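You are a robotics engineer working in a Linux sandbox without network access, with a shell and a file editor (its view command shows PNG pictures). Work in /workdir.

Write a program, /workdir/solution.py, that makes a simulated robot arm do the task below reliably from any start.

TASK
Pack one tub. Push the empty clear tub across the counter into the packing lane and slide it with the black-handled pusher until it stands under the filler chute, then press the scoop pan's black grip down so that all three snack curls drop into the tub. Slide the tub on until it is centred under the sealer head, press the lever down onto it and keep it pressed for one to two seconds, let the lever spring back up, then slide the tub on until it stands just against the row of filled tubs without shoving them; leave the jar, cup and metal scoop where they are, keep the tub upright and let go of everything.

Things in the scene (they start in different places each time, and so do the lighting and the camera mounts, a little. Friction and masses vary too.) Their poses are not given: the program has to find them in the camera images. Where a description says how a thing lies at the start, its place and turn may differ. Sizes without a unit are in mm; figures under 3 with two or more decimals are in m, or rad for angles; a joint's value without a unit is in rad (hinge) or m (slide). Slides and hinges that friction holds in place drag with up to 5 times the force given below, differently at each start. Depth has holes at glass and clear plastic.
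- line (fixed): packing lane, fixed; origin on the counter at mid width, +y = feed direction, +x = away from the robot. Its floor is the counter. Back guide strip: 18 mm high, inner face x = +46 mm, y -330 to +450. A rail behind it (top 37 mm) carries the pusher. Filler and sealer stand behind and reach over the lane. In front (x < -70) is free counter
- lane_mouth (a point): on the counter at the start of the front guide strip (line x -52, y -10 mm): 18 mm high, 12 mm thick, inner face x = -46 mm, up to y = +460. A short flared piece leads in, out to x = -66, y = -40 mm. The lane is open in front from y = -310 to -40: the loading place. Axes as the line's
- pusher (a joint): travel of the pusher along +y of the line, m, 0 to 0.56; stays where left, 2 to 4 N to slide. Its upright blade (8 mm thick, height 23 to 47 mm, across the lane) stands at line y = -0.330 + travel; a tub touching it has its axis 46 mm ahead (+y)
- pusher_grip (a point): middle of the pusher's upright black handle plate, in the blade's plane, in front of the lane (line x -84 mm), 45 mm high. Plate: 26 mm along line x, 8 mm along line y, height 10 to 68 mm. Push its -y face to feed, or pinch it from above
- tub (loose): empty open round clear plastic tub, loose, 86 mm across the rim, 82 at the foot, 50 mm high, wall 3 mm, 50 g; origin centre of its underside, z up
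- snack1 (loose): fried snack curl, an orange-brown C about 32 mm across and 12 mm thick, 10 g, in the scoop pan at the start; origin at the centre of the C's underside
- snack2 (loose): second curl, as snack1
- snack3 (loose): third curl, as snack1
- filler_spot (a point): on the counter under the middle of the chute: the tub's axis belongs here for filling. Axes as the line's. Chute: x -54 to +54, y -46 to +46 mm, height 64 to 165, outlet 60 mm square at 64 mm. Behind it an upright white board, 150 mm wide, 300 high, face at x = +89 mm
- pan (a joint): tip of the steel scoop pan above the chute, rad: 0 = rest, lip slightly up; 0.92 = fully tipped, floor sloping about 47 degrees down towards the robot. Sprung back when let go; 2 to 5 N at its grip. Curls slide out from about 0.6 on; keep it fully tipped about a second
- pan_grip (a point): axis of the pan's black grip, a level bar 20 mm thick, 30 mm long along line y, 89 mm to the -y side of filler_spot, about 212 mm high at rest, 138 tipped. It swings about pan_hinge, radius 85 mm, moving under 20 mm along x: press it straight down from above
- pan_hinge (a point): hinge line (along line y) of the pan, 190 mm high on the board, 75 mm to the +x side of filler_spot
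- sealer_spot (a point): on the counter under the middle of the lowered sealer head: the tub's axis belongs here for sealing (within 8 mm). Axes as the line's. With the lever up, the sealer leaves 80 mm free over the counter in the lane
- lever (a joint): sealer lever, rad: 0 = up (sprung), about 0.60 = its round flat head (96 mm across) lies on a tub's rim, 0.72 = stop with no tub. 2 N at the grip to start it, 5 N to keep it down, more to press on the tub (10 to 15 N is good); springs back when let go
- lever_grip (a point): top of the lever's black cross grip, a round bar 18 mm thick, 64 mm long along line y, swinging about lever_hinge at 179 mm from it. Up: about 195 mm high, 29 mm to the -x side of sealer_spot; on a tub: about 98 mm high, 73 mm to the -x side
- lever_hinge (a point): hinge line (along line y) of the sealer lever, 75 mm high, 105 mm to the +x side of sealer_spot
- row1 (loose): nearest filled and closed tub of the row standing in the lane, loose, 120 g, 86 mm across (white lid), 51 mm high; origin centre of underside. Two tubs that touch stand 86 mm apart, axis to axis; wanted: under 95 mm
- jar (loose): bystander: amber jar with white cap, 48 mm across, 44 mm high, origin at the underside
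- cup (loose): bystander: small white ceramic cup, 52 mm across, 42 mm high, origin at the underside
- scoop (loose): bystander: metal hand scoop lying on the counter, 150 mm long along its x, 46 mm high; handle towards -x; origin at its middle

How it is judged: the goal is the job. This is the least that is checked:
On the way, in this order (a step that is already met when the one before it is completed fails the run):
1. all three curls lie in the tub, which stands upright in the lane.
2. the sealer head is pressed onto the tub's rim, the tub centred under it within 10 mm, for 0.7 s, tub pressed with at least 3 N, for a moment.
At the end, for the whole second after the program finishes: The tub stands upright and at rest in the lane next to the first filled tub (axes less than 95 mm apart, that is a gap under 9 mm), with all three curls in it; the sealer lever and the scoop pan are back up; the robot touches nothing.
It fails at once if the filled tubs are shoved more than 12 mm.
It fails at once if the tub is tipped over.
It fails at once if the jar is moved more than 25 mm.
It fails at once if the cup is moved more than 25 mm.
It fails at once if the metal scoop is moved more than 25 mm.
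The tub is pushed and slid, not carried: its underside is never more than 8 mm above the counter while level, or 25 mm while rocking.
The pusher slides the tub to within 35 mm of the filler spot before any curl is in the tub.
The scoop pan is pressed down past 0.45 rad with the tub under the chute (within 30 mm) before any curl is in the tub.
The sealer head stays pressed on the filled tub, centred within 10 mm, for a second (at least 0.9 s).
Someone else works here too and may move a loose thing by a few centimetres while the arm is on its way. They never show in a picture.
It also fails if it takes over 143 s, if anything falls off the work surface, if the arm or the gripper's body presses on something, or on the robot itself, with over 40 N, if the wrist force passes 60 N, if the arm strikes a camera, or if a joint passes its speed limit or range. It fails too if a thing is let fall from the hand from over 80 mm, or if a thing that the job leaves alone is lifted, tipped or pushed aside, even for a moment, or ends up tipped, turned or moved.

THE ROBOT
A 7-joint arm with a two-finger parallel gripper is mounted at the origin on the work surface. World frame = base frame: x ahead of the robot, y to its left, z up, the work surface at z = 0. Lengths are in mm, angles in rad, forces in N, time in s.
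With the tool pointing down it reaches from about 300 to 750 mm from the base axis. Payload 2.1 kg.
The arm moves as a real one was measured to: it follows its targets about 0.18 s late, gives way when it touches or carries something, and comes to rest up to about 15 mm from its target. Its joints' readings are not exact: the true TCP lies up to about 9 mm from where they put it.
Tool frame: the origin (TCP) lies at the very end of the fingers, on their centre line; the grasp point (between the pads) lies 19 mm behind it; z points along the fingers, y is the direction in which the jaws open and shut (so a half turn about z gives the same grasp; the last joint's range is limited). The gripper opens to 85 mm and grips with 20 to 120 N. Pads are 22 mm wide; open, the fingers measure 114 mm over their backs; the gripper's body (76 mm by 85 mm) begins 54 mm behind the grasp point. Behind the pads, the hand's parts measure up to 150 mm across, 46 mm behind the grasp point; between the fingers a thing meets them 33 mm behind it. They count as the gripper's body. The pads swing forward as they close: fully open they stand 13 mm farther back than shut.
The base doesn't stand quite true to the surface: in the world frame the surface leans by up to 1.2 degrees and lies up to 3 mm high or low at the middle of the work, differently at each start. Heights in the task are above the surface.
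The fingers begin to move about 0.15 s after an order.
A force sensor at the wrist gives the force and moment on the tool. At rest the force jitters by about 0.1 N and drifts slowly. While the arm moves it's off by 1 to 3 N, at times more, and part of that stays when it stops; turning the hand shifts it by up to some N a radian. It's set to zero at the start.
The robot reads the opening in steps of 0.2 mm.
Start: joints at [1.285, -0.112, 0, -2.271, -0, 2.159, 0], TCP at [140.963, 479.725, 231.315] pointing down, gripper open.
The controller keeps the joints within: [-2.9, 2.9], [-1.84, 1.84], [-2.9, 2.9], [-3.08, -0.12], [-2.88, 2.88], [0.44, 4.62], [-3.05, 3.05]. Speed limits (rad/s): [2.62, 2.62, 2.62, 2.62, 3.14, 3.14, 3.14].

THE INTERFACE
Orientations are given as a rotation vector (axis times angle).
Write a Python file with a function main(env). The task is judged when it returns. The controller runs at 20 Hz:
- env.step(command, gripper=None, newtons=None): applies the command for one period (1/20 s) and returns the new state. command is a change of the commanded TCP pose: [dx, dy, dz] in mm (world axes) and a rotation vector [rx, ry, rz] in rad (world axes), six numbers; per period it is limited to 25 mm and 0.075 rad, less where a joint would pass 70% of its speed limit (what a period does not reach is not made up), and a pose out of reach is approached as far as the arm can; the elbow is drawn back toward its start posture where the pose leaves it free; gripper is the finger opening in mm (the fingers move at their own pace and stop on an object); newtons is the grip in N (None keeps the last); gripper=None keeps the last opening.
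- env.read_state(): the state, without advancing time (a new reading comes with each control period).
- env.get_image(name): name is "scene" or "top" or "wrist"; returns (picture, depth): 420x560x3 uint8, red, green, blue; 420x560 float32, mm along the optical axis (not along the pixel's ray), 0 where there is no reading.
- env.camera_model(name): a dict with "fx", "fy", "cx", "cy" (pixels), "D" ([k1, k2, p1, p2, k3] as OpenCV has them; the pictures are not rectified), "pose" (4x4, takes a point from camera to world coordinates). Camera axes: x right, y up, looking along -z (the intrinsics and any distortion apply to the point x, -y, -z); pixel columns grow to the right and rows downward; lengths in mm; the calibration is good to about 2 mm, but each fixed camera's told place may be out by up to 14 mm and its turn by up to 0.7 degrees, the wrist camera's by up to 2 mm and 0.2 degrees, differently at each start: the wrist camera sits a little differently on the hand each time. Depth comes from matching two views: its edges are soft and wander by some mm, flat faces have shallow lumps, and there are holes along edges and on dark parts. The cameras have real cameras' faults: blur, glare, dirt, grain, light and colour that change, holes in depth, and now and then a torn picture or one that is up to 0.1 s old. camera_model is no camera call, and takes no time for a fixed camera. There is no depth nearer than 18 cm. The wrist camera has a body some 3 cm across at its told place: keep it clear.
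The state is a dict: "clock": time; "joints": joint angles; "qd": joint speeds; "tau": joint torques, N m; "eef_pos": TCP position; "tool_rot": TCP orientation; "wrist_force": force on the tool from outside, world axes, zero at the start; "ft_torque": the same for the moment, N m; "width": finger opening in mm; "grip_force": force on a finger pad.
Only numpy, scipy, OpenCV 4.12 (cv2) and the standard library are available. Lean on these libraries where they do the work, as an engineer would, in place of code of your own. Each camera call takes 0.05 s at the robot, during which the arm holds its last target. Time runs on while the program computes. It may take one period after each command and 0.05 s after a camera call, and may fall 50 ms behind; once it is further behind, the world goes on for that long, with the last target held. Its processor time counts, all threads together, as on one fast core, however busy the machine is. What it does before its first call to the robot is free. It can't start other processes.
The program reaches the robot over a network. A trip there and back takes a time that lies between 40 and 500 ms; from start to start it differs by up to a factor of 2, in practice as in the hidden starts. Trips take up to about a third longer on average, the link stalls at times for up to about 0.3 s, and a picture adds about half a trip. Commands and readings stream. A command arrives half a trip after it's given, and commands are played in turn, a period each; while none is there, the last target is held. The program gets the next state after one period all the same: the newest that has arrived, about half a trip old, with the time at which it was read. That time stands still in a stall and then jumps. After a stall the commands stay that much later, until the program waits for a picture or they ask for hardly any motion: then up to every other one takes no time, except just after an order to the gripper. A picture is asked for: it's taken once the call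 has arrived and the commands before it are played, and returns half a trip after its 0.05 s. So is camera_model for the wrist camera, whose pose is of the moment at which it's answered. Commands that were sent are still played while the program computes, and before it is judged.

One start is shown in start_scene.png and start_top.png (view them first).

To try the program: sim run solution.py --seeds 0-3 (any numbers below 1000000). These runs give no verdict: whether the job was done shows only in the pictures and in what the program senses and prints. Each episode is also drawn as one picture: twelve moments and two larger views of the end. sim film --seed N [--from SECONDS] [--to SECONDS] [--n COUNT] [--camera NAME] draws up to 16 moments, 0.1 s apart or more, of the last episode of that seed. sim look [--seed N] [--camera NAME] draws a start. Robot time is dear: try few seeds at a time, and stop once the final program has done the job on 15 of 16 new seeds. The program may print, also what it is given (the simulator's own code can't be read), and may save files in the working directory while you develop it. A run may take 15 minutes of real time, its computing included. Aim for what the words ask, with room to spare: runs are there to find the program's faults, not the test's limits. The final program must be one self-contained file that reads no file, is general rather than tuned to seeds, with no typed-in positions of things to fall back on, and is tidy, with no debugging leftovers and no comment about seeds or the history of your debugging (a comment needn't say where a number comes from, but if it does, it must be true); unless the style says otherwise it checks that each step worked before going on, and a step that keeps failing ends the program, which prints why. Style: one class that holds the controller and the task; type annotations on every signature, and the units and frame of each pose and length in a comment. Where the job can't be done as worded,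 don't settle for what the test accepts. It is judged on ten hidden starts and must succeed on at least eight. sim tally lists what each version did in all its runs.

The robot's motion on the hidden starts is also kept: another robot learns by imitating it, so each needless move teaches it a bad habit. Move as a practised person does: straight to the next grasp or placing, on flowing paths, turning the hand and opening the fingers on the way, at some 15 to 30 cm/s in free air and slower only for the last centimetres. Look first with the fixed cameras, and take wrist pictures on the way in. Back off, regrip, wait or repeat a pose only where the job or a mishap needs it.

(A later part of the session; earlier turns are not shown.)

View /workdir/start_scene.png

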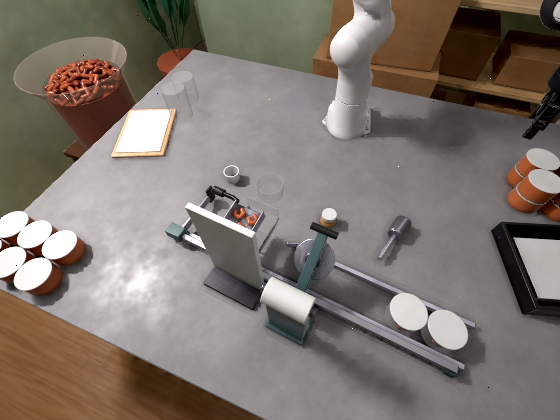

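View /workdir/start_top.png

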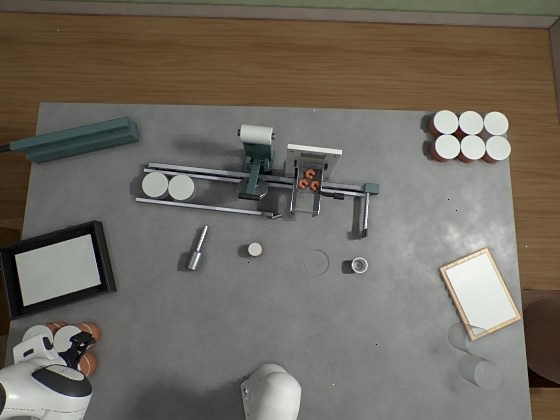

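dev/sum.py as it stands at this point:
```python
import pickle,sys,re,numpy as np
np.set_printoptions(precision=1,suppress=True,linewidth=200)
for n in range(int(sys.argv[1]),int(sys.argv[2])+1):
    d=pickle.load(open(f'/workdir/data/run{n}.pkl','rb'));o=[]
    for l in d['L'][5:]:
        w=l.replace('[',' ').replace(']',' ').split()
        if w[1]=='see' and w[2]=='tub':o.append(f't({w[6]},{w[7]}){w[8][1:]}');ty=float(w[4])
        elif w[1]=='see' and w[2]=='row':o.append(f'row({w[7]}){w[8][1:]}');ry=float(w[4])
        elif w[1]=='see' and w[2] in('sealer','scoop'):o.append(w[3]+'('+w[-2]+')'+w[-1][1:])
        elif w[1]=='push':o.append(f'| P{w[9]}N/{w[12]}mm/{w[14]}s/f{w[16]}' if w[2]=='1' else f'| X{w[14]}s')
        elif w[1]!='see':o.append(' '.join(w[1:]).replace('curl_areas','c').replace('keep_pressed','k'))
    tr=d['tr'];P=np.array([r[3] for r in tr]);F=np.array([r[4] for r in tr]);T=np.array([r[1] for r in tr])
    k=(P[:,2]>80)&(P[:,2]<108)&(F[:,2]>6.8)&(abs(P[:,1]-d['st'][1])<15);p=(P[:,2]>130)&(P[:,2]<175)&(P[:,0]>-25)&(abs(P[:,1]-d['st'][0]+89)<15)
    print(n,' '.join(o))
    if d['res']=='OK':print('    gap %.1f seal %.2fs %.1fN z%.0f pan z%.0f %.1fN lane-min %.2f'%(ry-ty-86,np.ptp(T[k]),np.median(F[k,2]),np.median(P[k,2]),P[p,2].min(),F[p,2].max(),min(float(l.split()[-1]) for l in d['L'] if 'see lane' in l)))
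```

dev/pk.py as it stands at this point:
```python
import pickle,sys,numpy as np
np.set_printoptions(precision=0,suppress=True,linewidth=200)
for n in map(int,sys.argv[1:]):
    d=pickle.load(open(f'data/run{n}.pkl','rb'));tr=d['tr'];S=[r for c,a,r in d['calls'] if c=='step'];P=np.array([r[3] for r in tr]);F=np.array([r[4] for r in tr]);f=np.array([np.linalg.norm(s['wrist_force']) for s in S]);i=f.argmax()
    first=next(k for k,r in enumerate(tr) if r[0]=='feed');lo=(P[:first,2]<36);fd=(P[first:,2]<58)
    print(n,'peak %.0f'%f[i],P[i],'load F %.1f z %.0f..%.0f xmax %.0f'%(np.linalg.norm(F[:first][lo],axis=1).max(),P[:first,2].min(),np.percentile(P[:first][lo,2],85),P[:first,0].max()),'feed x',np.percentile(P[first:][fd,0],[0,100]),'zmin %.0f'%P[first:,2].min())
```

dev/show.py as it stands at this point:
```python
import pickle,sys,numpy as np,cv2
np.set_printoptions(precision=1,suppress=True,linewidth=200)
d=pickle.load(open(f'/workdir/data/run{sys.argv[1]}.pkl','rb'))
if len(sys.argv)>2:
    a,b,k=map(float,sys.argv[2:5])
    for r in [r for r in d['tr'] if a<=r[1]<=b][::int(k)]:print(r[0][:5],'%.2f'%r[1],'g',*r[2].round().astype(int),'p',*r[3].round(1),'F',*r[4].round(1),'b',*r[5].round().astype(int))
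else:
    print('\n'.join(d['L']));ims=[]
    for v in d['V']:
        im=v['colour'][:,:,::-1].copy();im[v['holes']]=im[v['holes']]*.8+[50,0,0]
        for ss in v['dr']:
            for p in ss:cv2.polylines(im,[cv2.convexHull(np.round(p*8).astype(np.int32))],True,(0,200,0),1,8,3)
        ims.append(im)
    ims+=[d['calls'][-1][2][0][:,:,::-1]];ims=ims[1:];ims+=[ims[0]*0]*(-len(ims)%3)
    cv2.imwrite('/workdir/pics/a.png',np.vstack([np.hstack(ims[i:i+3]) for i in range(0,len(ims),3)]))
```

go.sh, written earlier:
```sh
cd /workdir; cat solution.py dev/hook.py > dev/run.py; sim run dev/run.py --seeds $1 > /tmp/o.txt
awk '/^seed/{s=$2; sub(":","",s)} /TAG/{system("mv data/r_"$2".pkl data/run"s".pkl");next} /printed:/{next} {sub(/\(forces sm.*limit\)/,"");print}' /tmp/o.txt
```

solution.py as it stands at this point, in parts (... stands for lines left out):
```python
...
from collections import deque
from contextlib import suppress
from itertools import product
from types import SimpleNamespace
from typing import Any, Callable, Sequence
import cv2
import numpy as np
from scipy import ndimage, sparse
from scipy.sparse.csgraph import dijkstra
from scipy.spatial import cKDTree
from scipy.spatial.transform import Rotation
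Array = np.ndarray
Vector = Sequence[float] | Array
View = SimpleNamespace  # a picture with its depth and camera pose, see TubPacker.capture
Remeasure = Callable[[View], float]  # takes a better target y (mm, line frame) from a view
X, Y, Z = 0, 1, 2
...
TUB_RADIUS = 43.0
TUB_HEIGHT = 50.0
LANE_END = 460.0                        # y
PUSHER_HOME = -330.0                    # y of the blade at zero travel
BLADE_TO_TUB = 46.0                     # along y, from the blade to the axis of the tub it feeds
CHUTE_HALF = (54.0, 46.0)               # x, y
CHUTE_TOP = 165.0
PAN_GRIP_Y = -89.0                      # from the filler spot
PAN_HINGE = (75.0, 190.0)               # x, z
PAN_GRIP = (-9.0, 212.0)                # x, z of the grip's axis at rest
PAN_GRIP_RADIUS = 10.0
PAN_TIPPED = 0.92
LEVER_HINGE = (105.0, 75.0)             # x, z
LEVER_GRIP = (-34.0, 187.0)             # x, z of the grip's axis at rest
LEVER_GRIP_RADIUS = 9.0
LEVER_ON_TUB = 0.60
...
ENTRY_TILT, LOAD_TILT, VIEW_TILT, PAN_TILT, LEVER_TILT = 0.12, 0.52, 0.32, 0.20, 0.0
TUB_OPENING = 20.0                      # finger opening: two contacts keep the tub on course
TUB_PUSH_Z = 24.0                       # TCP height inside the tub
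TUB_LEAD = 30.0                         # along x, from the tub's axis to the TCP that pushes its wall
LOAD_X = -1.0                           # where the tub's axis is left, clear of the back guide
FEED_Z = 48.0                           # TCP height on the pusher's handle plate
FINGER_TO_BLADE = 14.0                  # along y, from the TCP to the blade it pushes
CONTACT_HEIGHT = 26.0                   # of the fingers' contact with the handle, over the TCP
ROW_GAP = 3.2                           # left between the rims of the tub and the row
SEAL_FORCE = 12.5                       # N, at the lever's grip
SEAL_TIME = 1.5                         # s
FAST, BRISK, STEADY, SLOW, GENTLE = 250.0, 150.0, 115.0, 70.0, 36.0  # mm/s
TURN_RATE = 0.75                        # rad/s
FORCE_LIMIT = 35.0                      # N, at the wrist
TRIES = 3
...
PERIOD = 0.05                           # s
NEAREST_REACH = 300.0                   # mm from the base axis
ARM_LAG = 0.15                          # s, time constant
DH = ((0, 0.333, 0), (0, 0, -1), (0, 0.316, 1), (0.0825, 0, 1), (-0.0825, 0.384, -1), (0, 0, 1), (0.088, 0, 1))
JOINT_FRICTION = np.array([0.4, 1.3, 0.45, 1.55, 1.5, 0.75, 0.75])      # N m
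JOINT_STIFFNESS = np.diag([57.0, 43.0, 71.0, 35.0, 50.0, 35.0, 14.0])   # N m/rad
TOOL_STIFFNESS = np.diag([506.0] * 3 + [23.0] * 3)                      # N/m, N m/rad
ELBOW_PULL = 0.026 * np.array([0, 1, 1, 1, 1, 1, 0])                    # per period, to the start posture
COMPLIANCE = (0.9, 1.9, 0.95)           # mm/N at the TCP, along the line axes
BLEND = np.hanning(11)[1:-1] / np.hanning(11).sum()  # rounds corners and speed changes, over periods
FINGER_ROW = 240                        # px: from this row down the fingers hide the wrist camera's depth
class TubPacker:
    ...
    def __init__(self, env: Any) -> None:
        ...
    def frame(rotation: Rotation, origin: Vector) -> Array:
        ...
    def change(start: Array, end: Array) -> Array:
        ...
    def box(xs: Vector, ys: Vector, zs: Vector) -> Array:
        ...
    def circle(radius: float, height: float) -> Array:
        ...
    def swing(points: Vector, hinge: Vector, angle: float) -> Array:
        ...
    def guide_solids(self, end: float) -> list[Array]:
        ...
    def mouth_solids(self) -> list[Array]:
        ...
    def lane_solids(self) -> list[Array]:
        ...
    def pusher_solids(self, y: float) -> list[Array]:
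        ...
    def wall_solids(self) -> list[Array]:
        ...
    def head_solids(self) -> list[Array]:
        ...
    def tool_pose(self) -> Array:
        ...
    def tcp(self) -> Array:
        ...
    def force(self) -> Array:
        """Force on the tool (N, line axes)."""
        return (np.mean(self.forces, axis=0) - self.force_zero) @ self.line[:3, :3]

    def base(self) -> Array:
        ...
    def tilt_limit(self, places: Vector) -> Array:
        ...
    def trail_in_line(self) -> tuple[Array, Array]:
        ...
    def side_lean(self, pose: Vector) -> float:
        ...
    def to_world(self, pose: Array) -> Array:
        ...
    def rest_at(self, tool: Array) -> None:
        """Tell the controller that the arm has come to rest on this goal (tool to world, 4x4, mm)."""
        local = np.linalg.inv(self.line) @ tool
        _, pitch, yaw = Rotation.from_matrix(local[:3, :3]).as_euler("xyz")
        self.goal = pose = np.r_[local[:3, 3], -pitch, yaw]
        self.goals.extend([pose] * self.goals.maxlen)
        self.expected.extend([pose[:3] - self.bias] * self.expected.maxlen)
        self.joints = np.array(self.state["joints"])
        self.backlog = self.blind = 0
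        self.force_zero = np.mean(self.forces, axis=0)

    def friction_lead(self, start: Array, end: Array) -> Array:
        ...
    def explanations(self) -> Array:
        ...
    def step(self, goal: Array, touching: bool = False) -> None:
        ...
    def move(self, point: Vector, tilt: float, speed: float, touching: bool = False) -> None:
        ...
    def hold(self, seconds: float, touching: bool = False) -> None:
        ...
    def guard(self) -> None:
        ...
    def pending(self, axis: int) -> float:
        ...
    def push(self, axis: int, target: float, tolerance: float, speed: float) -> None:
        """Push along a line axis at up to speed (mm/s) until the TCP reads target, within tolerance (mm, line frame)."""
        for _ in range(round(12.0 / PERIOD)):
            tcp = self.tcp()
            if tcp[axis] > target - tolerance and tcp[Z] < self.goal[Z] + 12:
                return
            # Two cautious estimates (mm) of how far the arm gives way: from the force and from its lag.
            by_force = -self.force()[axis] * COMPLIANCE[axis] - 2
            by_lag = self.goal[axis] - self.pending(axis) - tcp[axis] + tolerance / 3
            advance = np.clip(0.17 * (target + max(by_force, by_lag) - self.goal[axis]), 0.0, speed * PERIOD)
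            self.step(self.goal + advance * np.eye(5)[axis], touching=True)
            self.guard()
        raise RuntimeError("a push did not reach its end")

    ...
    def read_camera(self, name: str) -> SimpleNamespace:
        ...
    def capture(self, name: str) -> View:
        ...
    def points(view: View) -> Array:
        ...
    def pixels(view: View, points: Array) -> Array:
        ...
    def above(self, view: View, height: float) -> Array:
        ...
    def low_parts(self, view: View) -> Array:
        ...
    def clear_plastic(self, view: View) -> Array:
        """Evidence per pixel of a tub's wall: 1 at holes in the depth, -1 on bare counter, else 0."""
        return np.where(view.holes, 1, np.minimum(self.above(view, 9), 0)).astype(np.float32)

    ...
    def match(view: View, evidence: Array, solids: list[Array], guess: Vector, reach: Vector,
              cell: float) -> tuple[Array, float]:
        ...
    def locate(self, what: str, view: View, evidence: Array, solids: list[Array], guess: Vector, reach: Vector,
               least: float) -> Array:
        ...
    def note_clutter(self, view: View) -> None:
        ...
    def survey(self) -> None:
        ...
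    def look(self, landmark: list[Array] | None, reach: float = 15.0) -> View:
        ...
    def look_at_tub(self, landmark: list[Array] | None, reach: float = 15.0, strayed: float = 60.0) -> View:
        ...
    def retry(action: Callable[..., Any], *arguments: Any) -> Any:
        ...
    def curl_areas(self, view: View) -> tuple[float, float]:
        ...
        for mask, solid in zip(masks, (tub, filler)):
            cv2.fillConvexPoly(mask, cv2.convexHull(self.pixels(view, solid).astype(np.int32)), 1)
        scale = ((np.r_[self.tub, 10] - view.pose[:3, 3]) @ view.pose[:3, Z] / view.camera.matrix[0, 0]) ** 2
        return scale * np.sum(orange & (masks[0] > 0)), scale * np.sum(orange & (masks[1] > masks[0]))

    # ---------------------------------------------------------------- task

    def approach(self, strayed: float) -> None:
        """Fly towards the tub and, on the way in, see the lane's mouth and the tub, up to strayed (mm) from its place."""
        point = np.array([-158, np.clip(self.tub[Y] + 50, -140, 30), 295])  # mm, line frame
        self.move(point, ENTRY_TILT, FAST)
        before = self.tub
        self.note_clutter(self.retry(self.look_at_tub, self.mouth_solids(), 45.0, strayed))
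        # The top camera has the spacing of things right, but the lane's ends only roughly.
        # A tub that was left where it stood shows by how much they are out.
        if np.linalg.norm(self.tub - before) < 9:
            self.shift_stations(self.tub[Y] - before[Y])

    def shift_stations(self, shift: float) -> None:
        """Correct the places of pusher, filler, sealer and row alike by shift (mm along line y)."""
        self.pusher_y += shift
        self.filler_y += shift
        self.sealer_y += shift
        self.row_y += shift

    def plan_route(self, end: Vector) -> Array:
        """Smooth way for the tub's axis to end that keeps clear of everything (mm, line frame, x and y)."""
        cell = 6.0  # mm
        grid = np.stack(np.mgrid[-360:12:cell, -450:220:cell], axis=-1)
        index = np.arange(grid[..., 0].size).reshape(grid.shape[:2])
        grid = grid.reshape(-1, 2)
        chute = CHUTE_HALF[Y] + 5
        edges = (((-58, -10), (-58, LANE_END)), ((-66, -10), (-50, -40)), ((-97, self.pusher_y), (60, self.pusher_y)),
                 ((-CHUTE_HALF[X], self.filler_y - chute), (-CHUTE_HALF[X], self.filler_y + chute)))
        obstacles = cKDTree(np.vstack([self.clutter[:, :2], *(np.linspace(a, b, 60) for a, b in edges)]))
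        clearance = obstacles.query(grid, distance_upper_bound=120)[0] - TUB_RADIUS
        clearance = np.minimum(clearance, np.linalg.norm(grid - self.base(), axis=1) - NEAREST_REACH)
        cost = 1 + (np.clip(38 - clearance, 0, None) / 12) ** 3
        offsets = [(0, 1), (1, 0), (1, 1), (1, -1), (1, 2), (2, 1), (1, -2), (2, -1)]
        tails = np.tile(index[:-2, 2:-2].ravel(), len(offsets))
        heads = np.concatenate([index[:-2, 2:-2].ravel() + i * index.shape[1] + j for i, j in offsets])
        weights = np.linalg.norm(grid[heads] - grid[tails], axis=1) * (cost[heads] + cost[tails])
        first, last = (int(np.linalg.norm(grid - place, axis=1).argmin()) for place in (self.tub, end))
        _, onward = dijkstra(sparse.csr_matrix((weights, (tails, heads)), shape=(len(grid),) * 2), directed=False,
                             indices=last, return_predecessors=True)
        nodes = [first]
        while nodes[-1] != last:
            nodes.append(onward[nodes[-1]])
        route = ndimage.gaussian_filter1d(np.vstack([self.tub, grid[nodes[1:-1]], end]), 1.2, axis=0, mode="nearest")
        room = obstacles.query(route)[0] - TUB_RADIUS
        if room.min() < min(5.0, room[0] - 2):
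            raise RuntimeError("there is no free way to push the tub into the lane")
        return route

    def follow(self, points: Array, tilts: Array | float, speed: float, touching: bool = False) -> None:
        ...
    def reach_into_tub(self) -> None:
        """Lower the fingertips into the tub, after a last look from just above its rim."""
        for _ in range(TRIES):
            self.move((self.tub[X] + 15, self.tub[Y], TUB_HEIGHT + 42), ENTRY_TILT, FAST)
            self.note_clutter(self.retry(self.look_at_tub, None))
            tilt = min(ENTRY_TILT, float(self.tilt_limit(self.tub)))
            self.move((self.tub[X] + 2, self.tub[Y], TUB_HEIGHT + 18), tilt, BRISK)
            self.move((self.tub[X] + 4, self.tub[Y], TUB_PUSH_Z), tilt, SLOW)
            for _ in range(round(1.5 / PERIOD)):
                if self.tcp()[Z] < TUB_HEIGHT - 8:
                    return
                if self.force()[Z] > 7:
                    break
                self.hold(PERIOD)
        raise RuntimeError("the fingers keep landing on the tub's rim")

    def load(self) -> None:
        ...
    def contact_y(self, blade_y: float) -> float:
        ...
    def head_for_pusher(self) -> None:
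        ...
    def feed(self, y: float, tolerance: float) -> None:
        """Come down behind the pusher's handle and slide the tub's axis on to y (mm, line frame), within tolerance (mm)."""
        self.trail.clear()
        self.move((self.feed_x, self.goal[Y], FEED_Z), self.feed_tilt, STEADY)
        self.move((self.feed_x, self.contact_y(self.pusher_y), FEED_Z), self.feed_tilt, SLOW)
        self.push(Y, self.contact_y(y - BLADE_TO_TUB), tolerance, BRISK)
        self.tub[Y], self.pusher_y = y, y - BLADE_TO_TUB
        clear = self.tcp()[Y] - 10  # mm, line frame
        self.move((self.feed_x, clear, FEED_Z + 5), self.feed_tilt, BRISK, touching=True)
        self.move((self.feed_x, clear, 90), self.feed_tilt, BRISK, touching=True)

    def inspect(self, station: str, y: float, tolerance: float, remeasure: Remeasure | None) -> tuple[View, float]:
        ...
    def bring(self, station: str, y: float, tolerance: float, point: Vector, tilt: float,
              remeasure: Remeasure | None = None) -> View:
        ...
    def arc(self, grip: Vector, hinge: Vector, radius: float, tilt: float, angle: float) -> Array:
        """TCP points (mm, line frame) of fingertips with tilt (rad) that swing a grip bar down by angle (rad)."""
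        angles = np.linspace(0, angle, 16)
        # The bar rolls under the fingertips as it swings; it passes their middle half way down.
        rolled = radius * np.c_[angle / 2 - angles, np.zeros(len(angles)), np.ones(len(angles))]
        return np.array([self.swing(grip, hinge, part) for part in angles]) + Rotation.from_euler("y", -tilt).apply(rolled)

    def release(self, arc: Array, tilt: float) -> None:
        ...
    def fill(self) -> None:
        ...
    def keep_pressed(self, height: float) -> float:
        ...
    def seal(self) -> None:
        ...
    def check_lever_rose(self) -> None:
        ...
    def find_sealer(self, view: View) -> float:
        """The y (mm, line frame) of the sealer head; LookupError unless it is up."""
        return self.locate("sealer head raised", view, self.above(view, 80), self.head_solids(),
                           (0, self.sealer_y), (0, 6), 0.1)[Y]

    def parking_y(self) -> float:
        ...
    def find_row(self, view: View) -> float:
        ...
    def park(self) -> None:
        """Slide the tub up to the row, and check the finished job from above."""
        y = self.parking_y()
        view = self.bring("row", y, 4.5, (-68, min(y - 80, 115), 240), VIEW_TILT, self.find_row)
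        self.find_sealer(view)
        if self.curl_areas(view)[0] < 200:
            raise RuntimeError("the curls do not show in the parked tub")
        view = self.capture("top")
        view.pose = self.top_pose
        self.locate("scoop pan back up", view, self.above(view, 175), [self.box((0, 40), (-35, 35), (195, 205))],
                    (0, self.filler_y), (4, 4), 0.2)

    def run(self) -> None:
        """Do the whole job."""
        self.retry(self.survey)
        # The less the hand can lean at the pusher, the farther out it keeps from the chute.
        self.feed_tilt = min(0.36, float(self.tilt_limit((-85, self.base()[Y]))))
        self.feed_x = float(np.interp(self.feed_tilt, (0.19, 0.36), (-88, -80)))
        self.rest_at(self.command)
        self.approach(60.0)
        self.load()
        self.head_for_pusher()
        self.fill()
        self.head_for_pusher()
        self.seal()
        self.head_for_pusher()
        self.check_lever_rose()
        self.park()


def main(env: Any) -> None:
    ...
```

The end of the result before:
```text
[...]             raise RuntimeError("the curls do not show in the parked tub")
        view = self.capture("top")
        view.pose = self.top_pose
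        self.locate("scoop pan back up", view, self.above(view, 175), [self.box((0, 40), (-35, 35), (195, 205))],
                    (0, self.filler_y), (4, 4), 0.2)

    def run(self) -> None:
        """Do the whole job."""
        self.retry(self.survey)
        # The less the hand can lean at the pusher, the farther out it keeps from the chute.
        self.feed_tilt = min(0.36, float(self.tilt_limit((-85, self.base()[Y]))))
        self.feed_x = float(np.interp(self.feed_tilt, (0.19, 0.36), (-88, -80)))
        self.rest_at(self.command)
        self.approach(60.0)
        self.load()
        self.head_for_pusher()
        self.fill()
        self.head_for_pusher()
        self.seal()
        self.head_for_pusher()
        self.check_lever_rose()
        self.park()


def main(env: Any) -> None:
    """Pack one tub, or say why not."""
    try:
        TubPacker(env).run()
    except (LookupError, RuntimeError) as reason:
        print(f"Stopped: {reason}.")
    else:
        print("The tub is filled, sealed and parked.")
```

```bash
cd /workdir; (cat dev/ed.py; cat <<'E'
between("    def approach(","    def plan_route",'''    def approach(self, strayed: float) -> None:
        """Fly towards the tub; on the way, see the lane's mouth and the tub, up to strayed (mm) from its place."""
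        point = (-158, np.clip(self.tub[Y] + 50, -140, 30), 295)  # mm, line frame: both are in view from here
        self.move(point, ENTRY_TILT, FAST)
        self.note_clutter(self.retry(self.look_at_tub, self.mouth_solids(), 45.0, strayed))

    def correct_stations(self, surveyed_tub: Array) -> None:
        """Shift the stations by the error in the tub's surveyed x, y (mm, line frame), unless the tub was moved.

        The top camera has the spacing of things right, but the lane's ends only roughly.
        """
        error = self.tub - surveyed_tub  # mm, line axes
        if np.linalg.norm(error) < 9:
            self.pusher_y += error[Y]
            self.filler_y += error[Y]
            self.sealer_y += error[Y]
            self.row_y += error[Y]

''')
rep("        self.approach(60.0)\n","        surveyed_tub = self.tub\n        self.approach(60.0)\n        self.correct_stations(surveyed_tub)\n")
between("            self.move((self.tub[X] + 15","            for _ in range(round(1.5",'''            # Near the lane the hand has to lean back, clear of the pan's grip.
            tilt = min(np.interp(self.tub[X], (-130, -70), (ENTRY_TILT, LOAD_TILT)), self.tilt_limit(self.tub))
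            self.move((self.tub[X] + 15, self.tub[Y], TUB_HEIGHT + 42), max(tilt, ENTRY_TILT), FAST)
            self.note_clutter(self.retry(self.look_at_tub, None))
            self.move((self.tub[X] + 1, self.tub[Y], TUB_HEIGHT + 18), tilt, BRISK)
            self.move((self.tub[X] + 24 * np.tan(tilt), self.tub[Y], TUB_PUSH_Z), tilt, SLOW)
''')
s=s.replace("np.mean(self.forces","np.median(self.forces").replace("maxlen=3)","maxlen=5)")
rep("COMPLIANCE[axis] - 2","COMPLIANCE[axis] - 2.5")
rep('''"""Come down behind the pusher's handle and slide the tub's axis on to y (mm, line frame), within tolerance (mm)."""''','''"""Come down behind the pusher's handle and slide the tub on to y, within tolerance (mm, line frame)."""''')
rep('''        return np.array([self.swing(grip, hinge, part) for part in angles]) + Rot''','''        axis = np.array([self.swing(grip, hinge, part) for part in angles])
        return axis + Rot''')
rep('''        """TCP points (mm, line frame) of fingertips with tilt (rad) that swing a grip bar down by angle (rad)."""''','''        """TCP points of fingertips with tilt (rad) that swing a grip bar down by angle (rad).

        The points, the bar's axis at rest, the hinge's x, z and the bar's radius are mm in the line frame.
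        """''')
rep("Push along a line axis at up to speed (mm/s) until","Push along a line axis at speed (mm/s) until")
rep("Evidence per pixel of a tub's wall","Evidence per pixel of a tub's wall")
rep("        edges = (((-58","        # Front guide, its mouth, the pusher and the chute's front (mm, line frame).\n        edges = (((-58")
rep('        self.find_sealer(view)\n        if self.curl','        self.find_sealer(view)  # the lever is up\n        if self.curl')
rep('"sealer head raised"','"sealer head raised"')
open('solution.py','w').write(s)
E
) | python3 -
cat > dev/fault.py <<'E'

_lat=Dev.look_at_tub;_push=Dev.push;_n={'l':0,'p':0};_clr=Dev.check_lever_rose
def lat(s,*a):
    v=_lat(s,*a);_n['l']+=1
    if _n['l']==1:s.tub=s.tub+(25,-28)      # as if moved after the first look
    if _n['l']==2:s.tub=s.tub+(-20,22)      # as if moved after the last look
    return v
def push(s,ax,t,*a):
    _n['p']+=1;_push(s,ax,t-(24 if _n['p']==1 else 14 if _n['p']==4 else 0),*a)
def clr(s):
    z=s.force_zero;s.force_zero=z+(0,0,6);_clr(s)
Dev.look_at_tub=lat;Dev.push=push;Dev.check_lever_rose=clr
E
sed 's/dev\/hook.py/dev\/hook.py dev\/fault.py/' dev/go.sh > dev/gof.sh; bash dev/gof.sh 5; python3 dev/sum.py 5 5; python3 dev/pk.py 5; python3 dev/show.py 5 8 12 4
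```

```text
seed 5: ran (71.44 s, 0.31 s of it while the program computed)
  peaks : {'wrist_N': 22.63, 'joint_speed': 0.44}
    OK T 69.2 trip 0.35
seed 5 drawn, picture: /workdir/pics/film_34_5.png
1 run
5 t(0.2,0.8).81 t(-23.3,30.2).82 t(26.2,-23.8).45 | X1.75s t(-28.5,-5.5).75 t(1.8,2.8).71 | X1.4s t(2.2,-2.5).54 | P-3.8N/13.8mm/3.4s/f14.0 t(1.6,3.6).25 c 1065.8 0. | P-3.8N/12.3mm/3.7s/f13.4 t(1.2,-15.7).30 head(-0.5).43 | P-3.2N/12.3mm/2.55s/f11.5 t(0.,0.8).31 head(-0.2).43 row(-0.5).54 k 1.56 head(0.).48 | P-4.1N/9.8mm/3.6s/f11.6 t(1.,2.5).49 row(0.).89 head(-1.).41 c 1602.5 0. pan(0.1).46
    gap 0.7 seal 1.56s 11.5N z97 pan z147 9.7N lane-min 0.55
5 peak 23 [-202. -147.   52.] load F 1.8 z 21..26 xmax 29 feed x [-88. -78.] zmin 43
look 8.01 g -213 -148 65 p -158.8 -200.1 86.4 F -0.1 0.3 0.5 b -1 0 -3
look 8.21 g -212 -148 51 p -159.4 -195.1 86.7 F 0.1 0.0 0.4 b -1 0 -3
look 8.39 g -211 -148 38 p -172.2 -180.4 82.0 F 0.5 0.2 0.8 b -1 0 -3
look 8.59 g -211 -148 24 p -193.1 -160.4 72.7 F 0.2 0.5 0.4 b 0 0 -3
look 8.79 g -211 -148 24 p -207.9 -148.9 63.1 F -0.1 0.9 0.4 b 0 0 -2
look 9.01 g -211 -148 24 p -211.2 -147.3 53.2 F -0.4 0.5 0.7 b 0 1 -2
look 9.18 g -209 -148 35 p -208.1 -147.0 51.9 F -4.2 1.6 15.2 b 0 1 -1
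look 9.28 g -201 -148 81 p -206.0 -147.0 51.8 F -5.0 1.7 18.9 b 1 1 1
look 9.60 g -199 -148 92 p -201.9 -147.1 51.7 F -5.9 2.0 22.4 b 3 1 5
look 9.81 g -199 -148 92 p -201.6 -147.1 51.7 F -5.8 2.4 22.4 b 3 1 6
look 10.01 g -199 -148 92 p -201.9 -146.7 52.6 F -5.5 1.2 18.2 b 3 1 5
look 10.20 g -199 -148 92 p -201.5 -145.8 61.6 F -0.2 0.5 -0.2 b 3 1 5
look 11.08 g -189 -168 73 p -198.0 -148.7 87.4 F 0.2 -0.3 0.7 b 2 1 2
look 11.22 g -186 -172 58 p -198.0 -148.8 87.4 F 0.2 -0.3 0.7 b 2 1 1
look 11.48 g -186 -172 44 p -198.1 -149.0 87.4 F 0.1 -0.2 0.6 b 2 1 1
look 11.67 g -185 -172 31 p -198.6 -151.5 86.5 F 0.2 -0.0 0.8 b 1 1 0
look 11.87 g -185 -172 24 p -195.0 -162.3 76.6 F -0.3 -0.3 1.3 b 1 1 0
```

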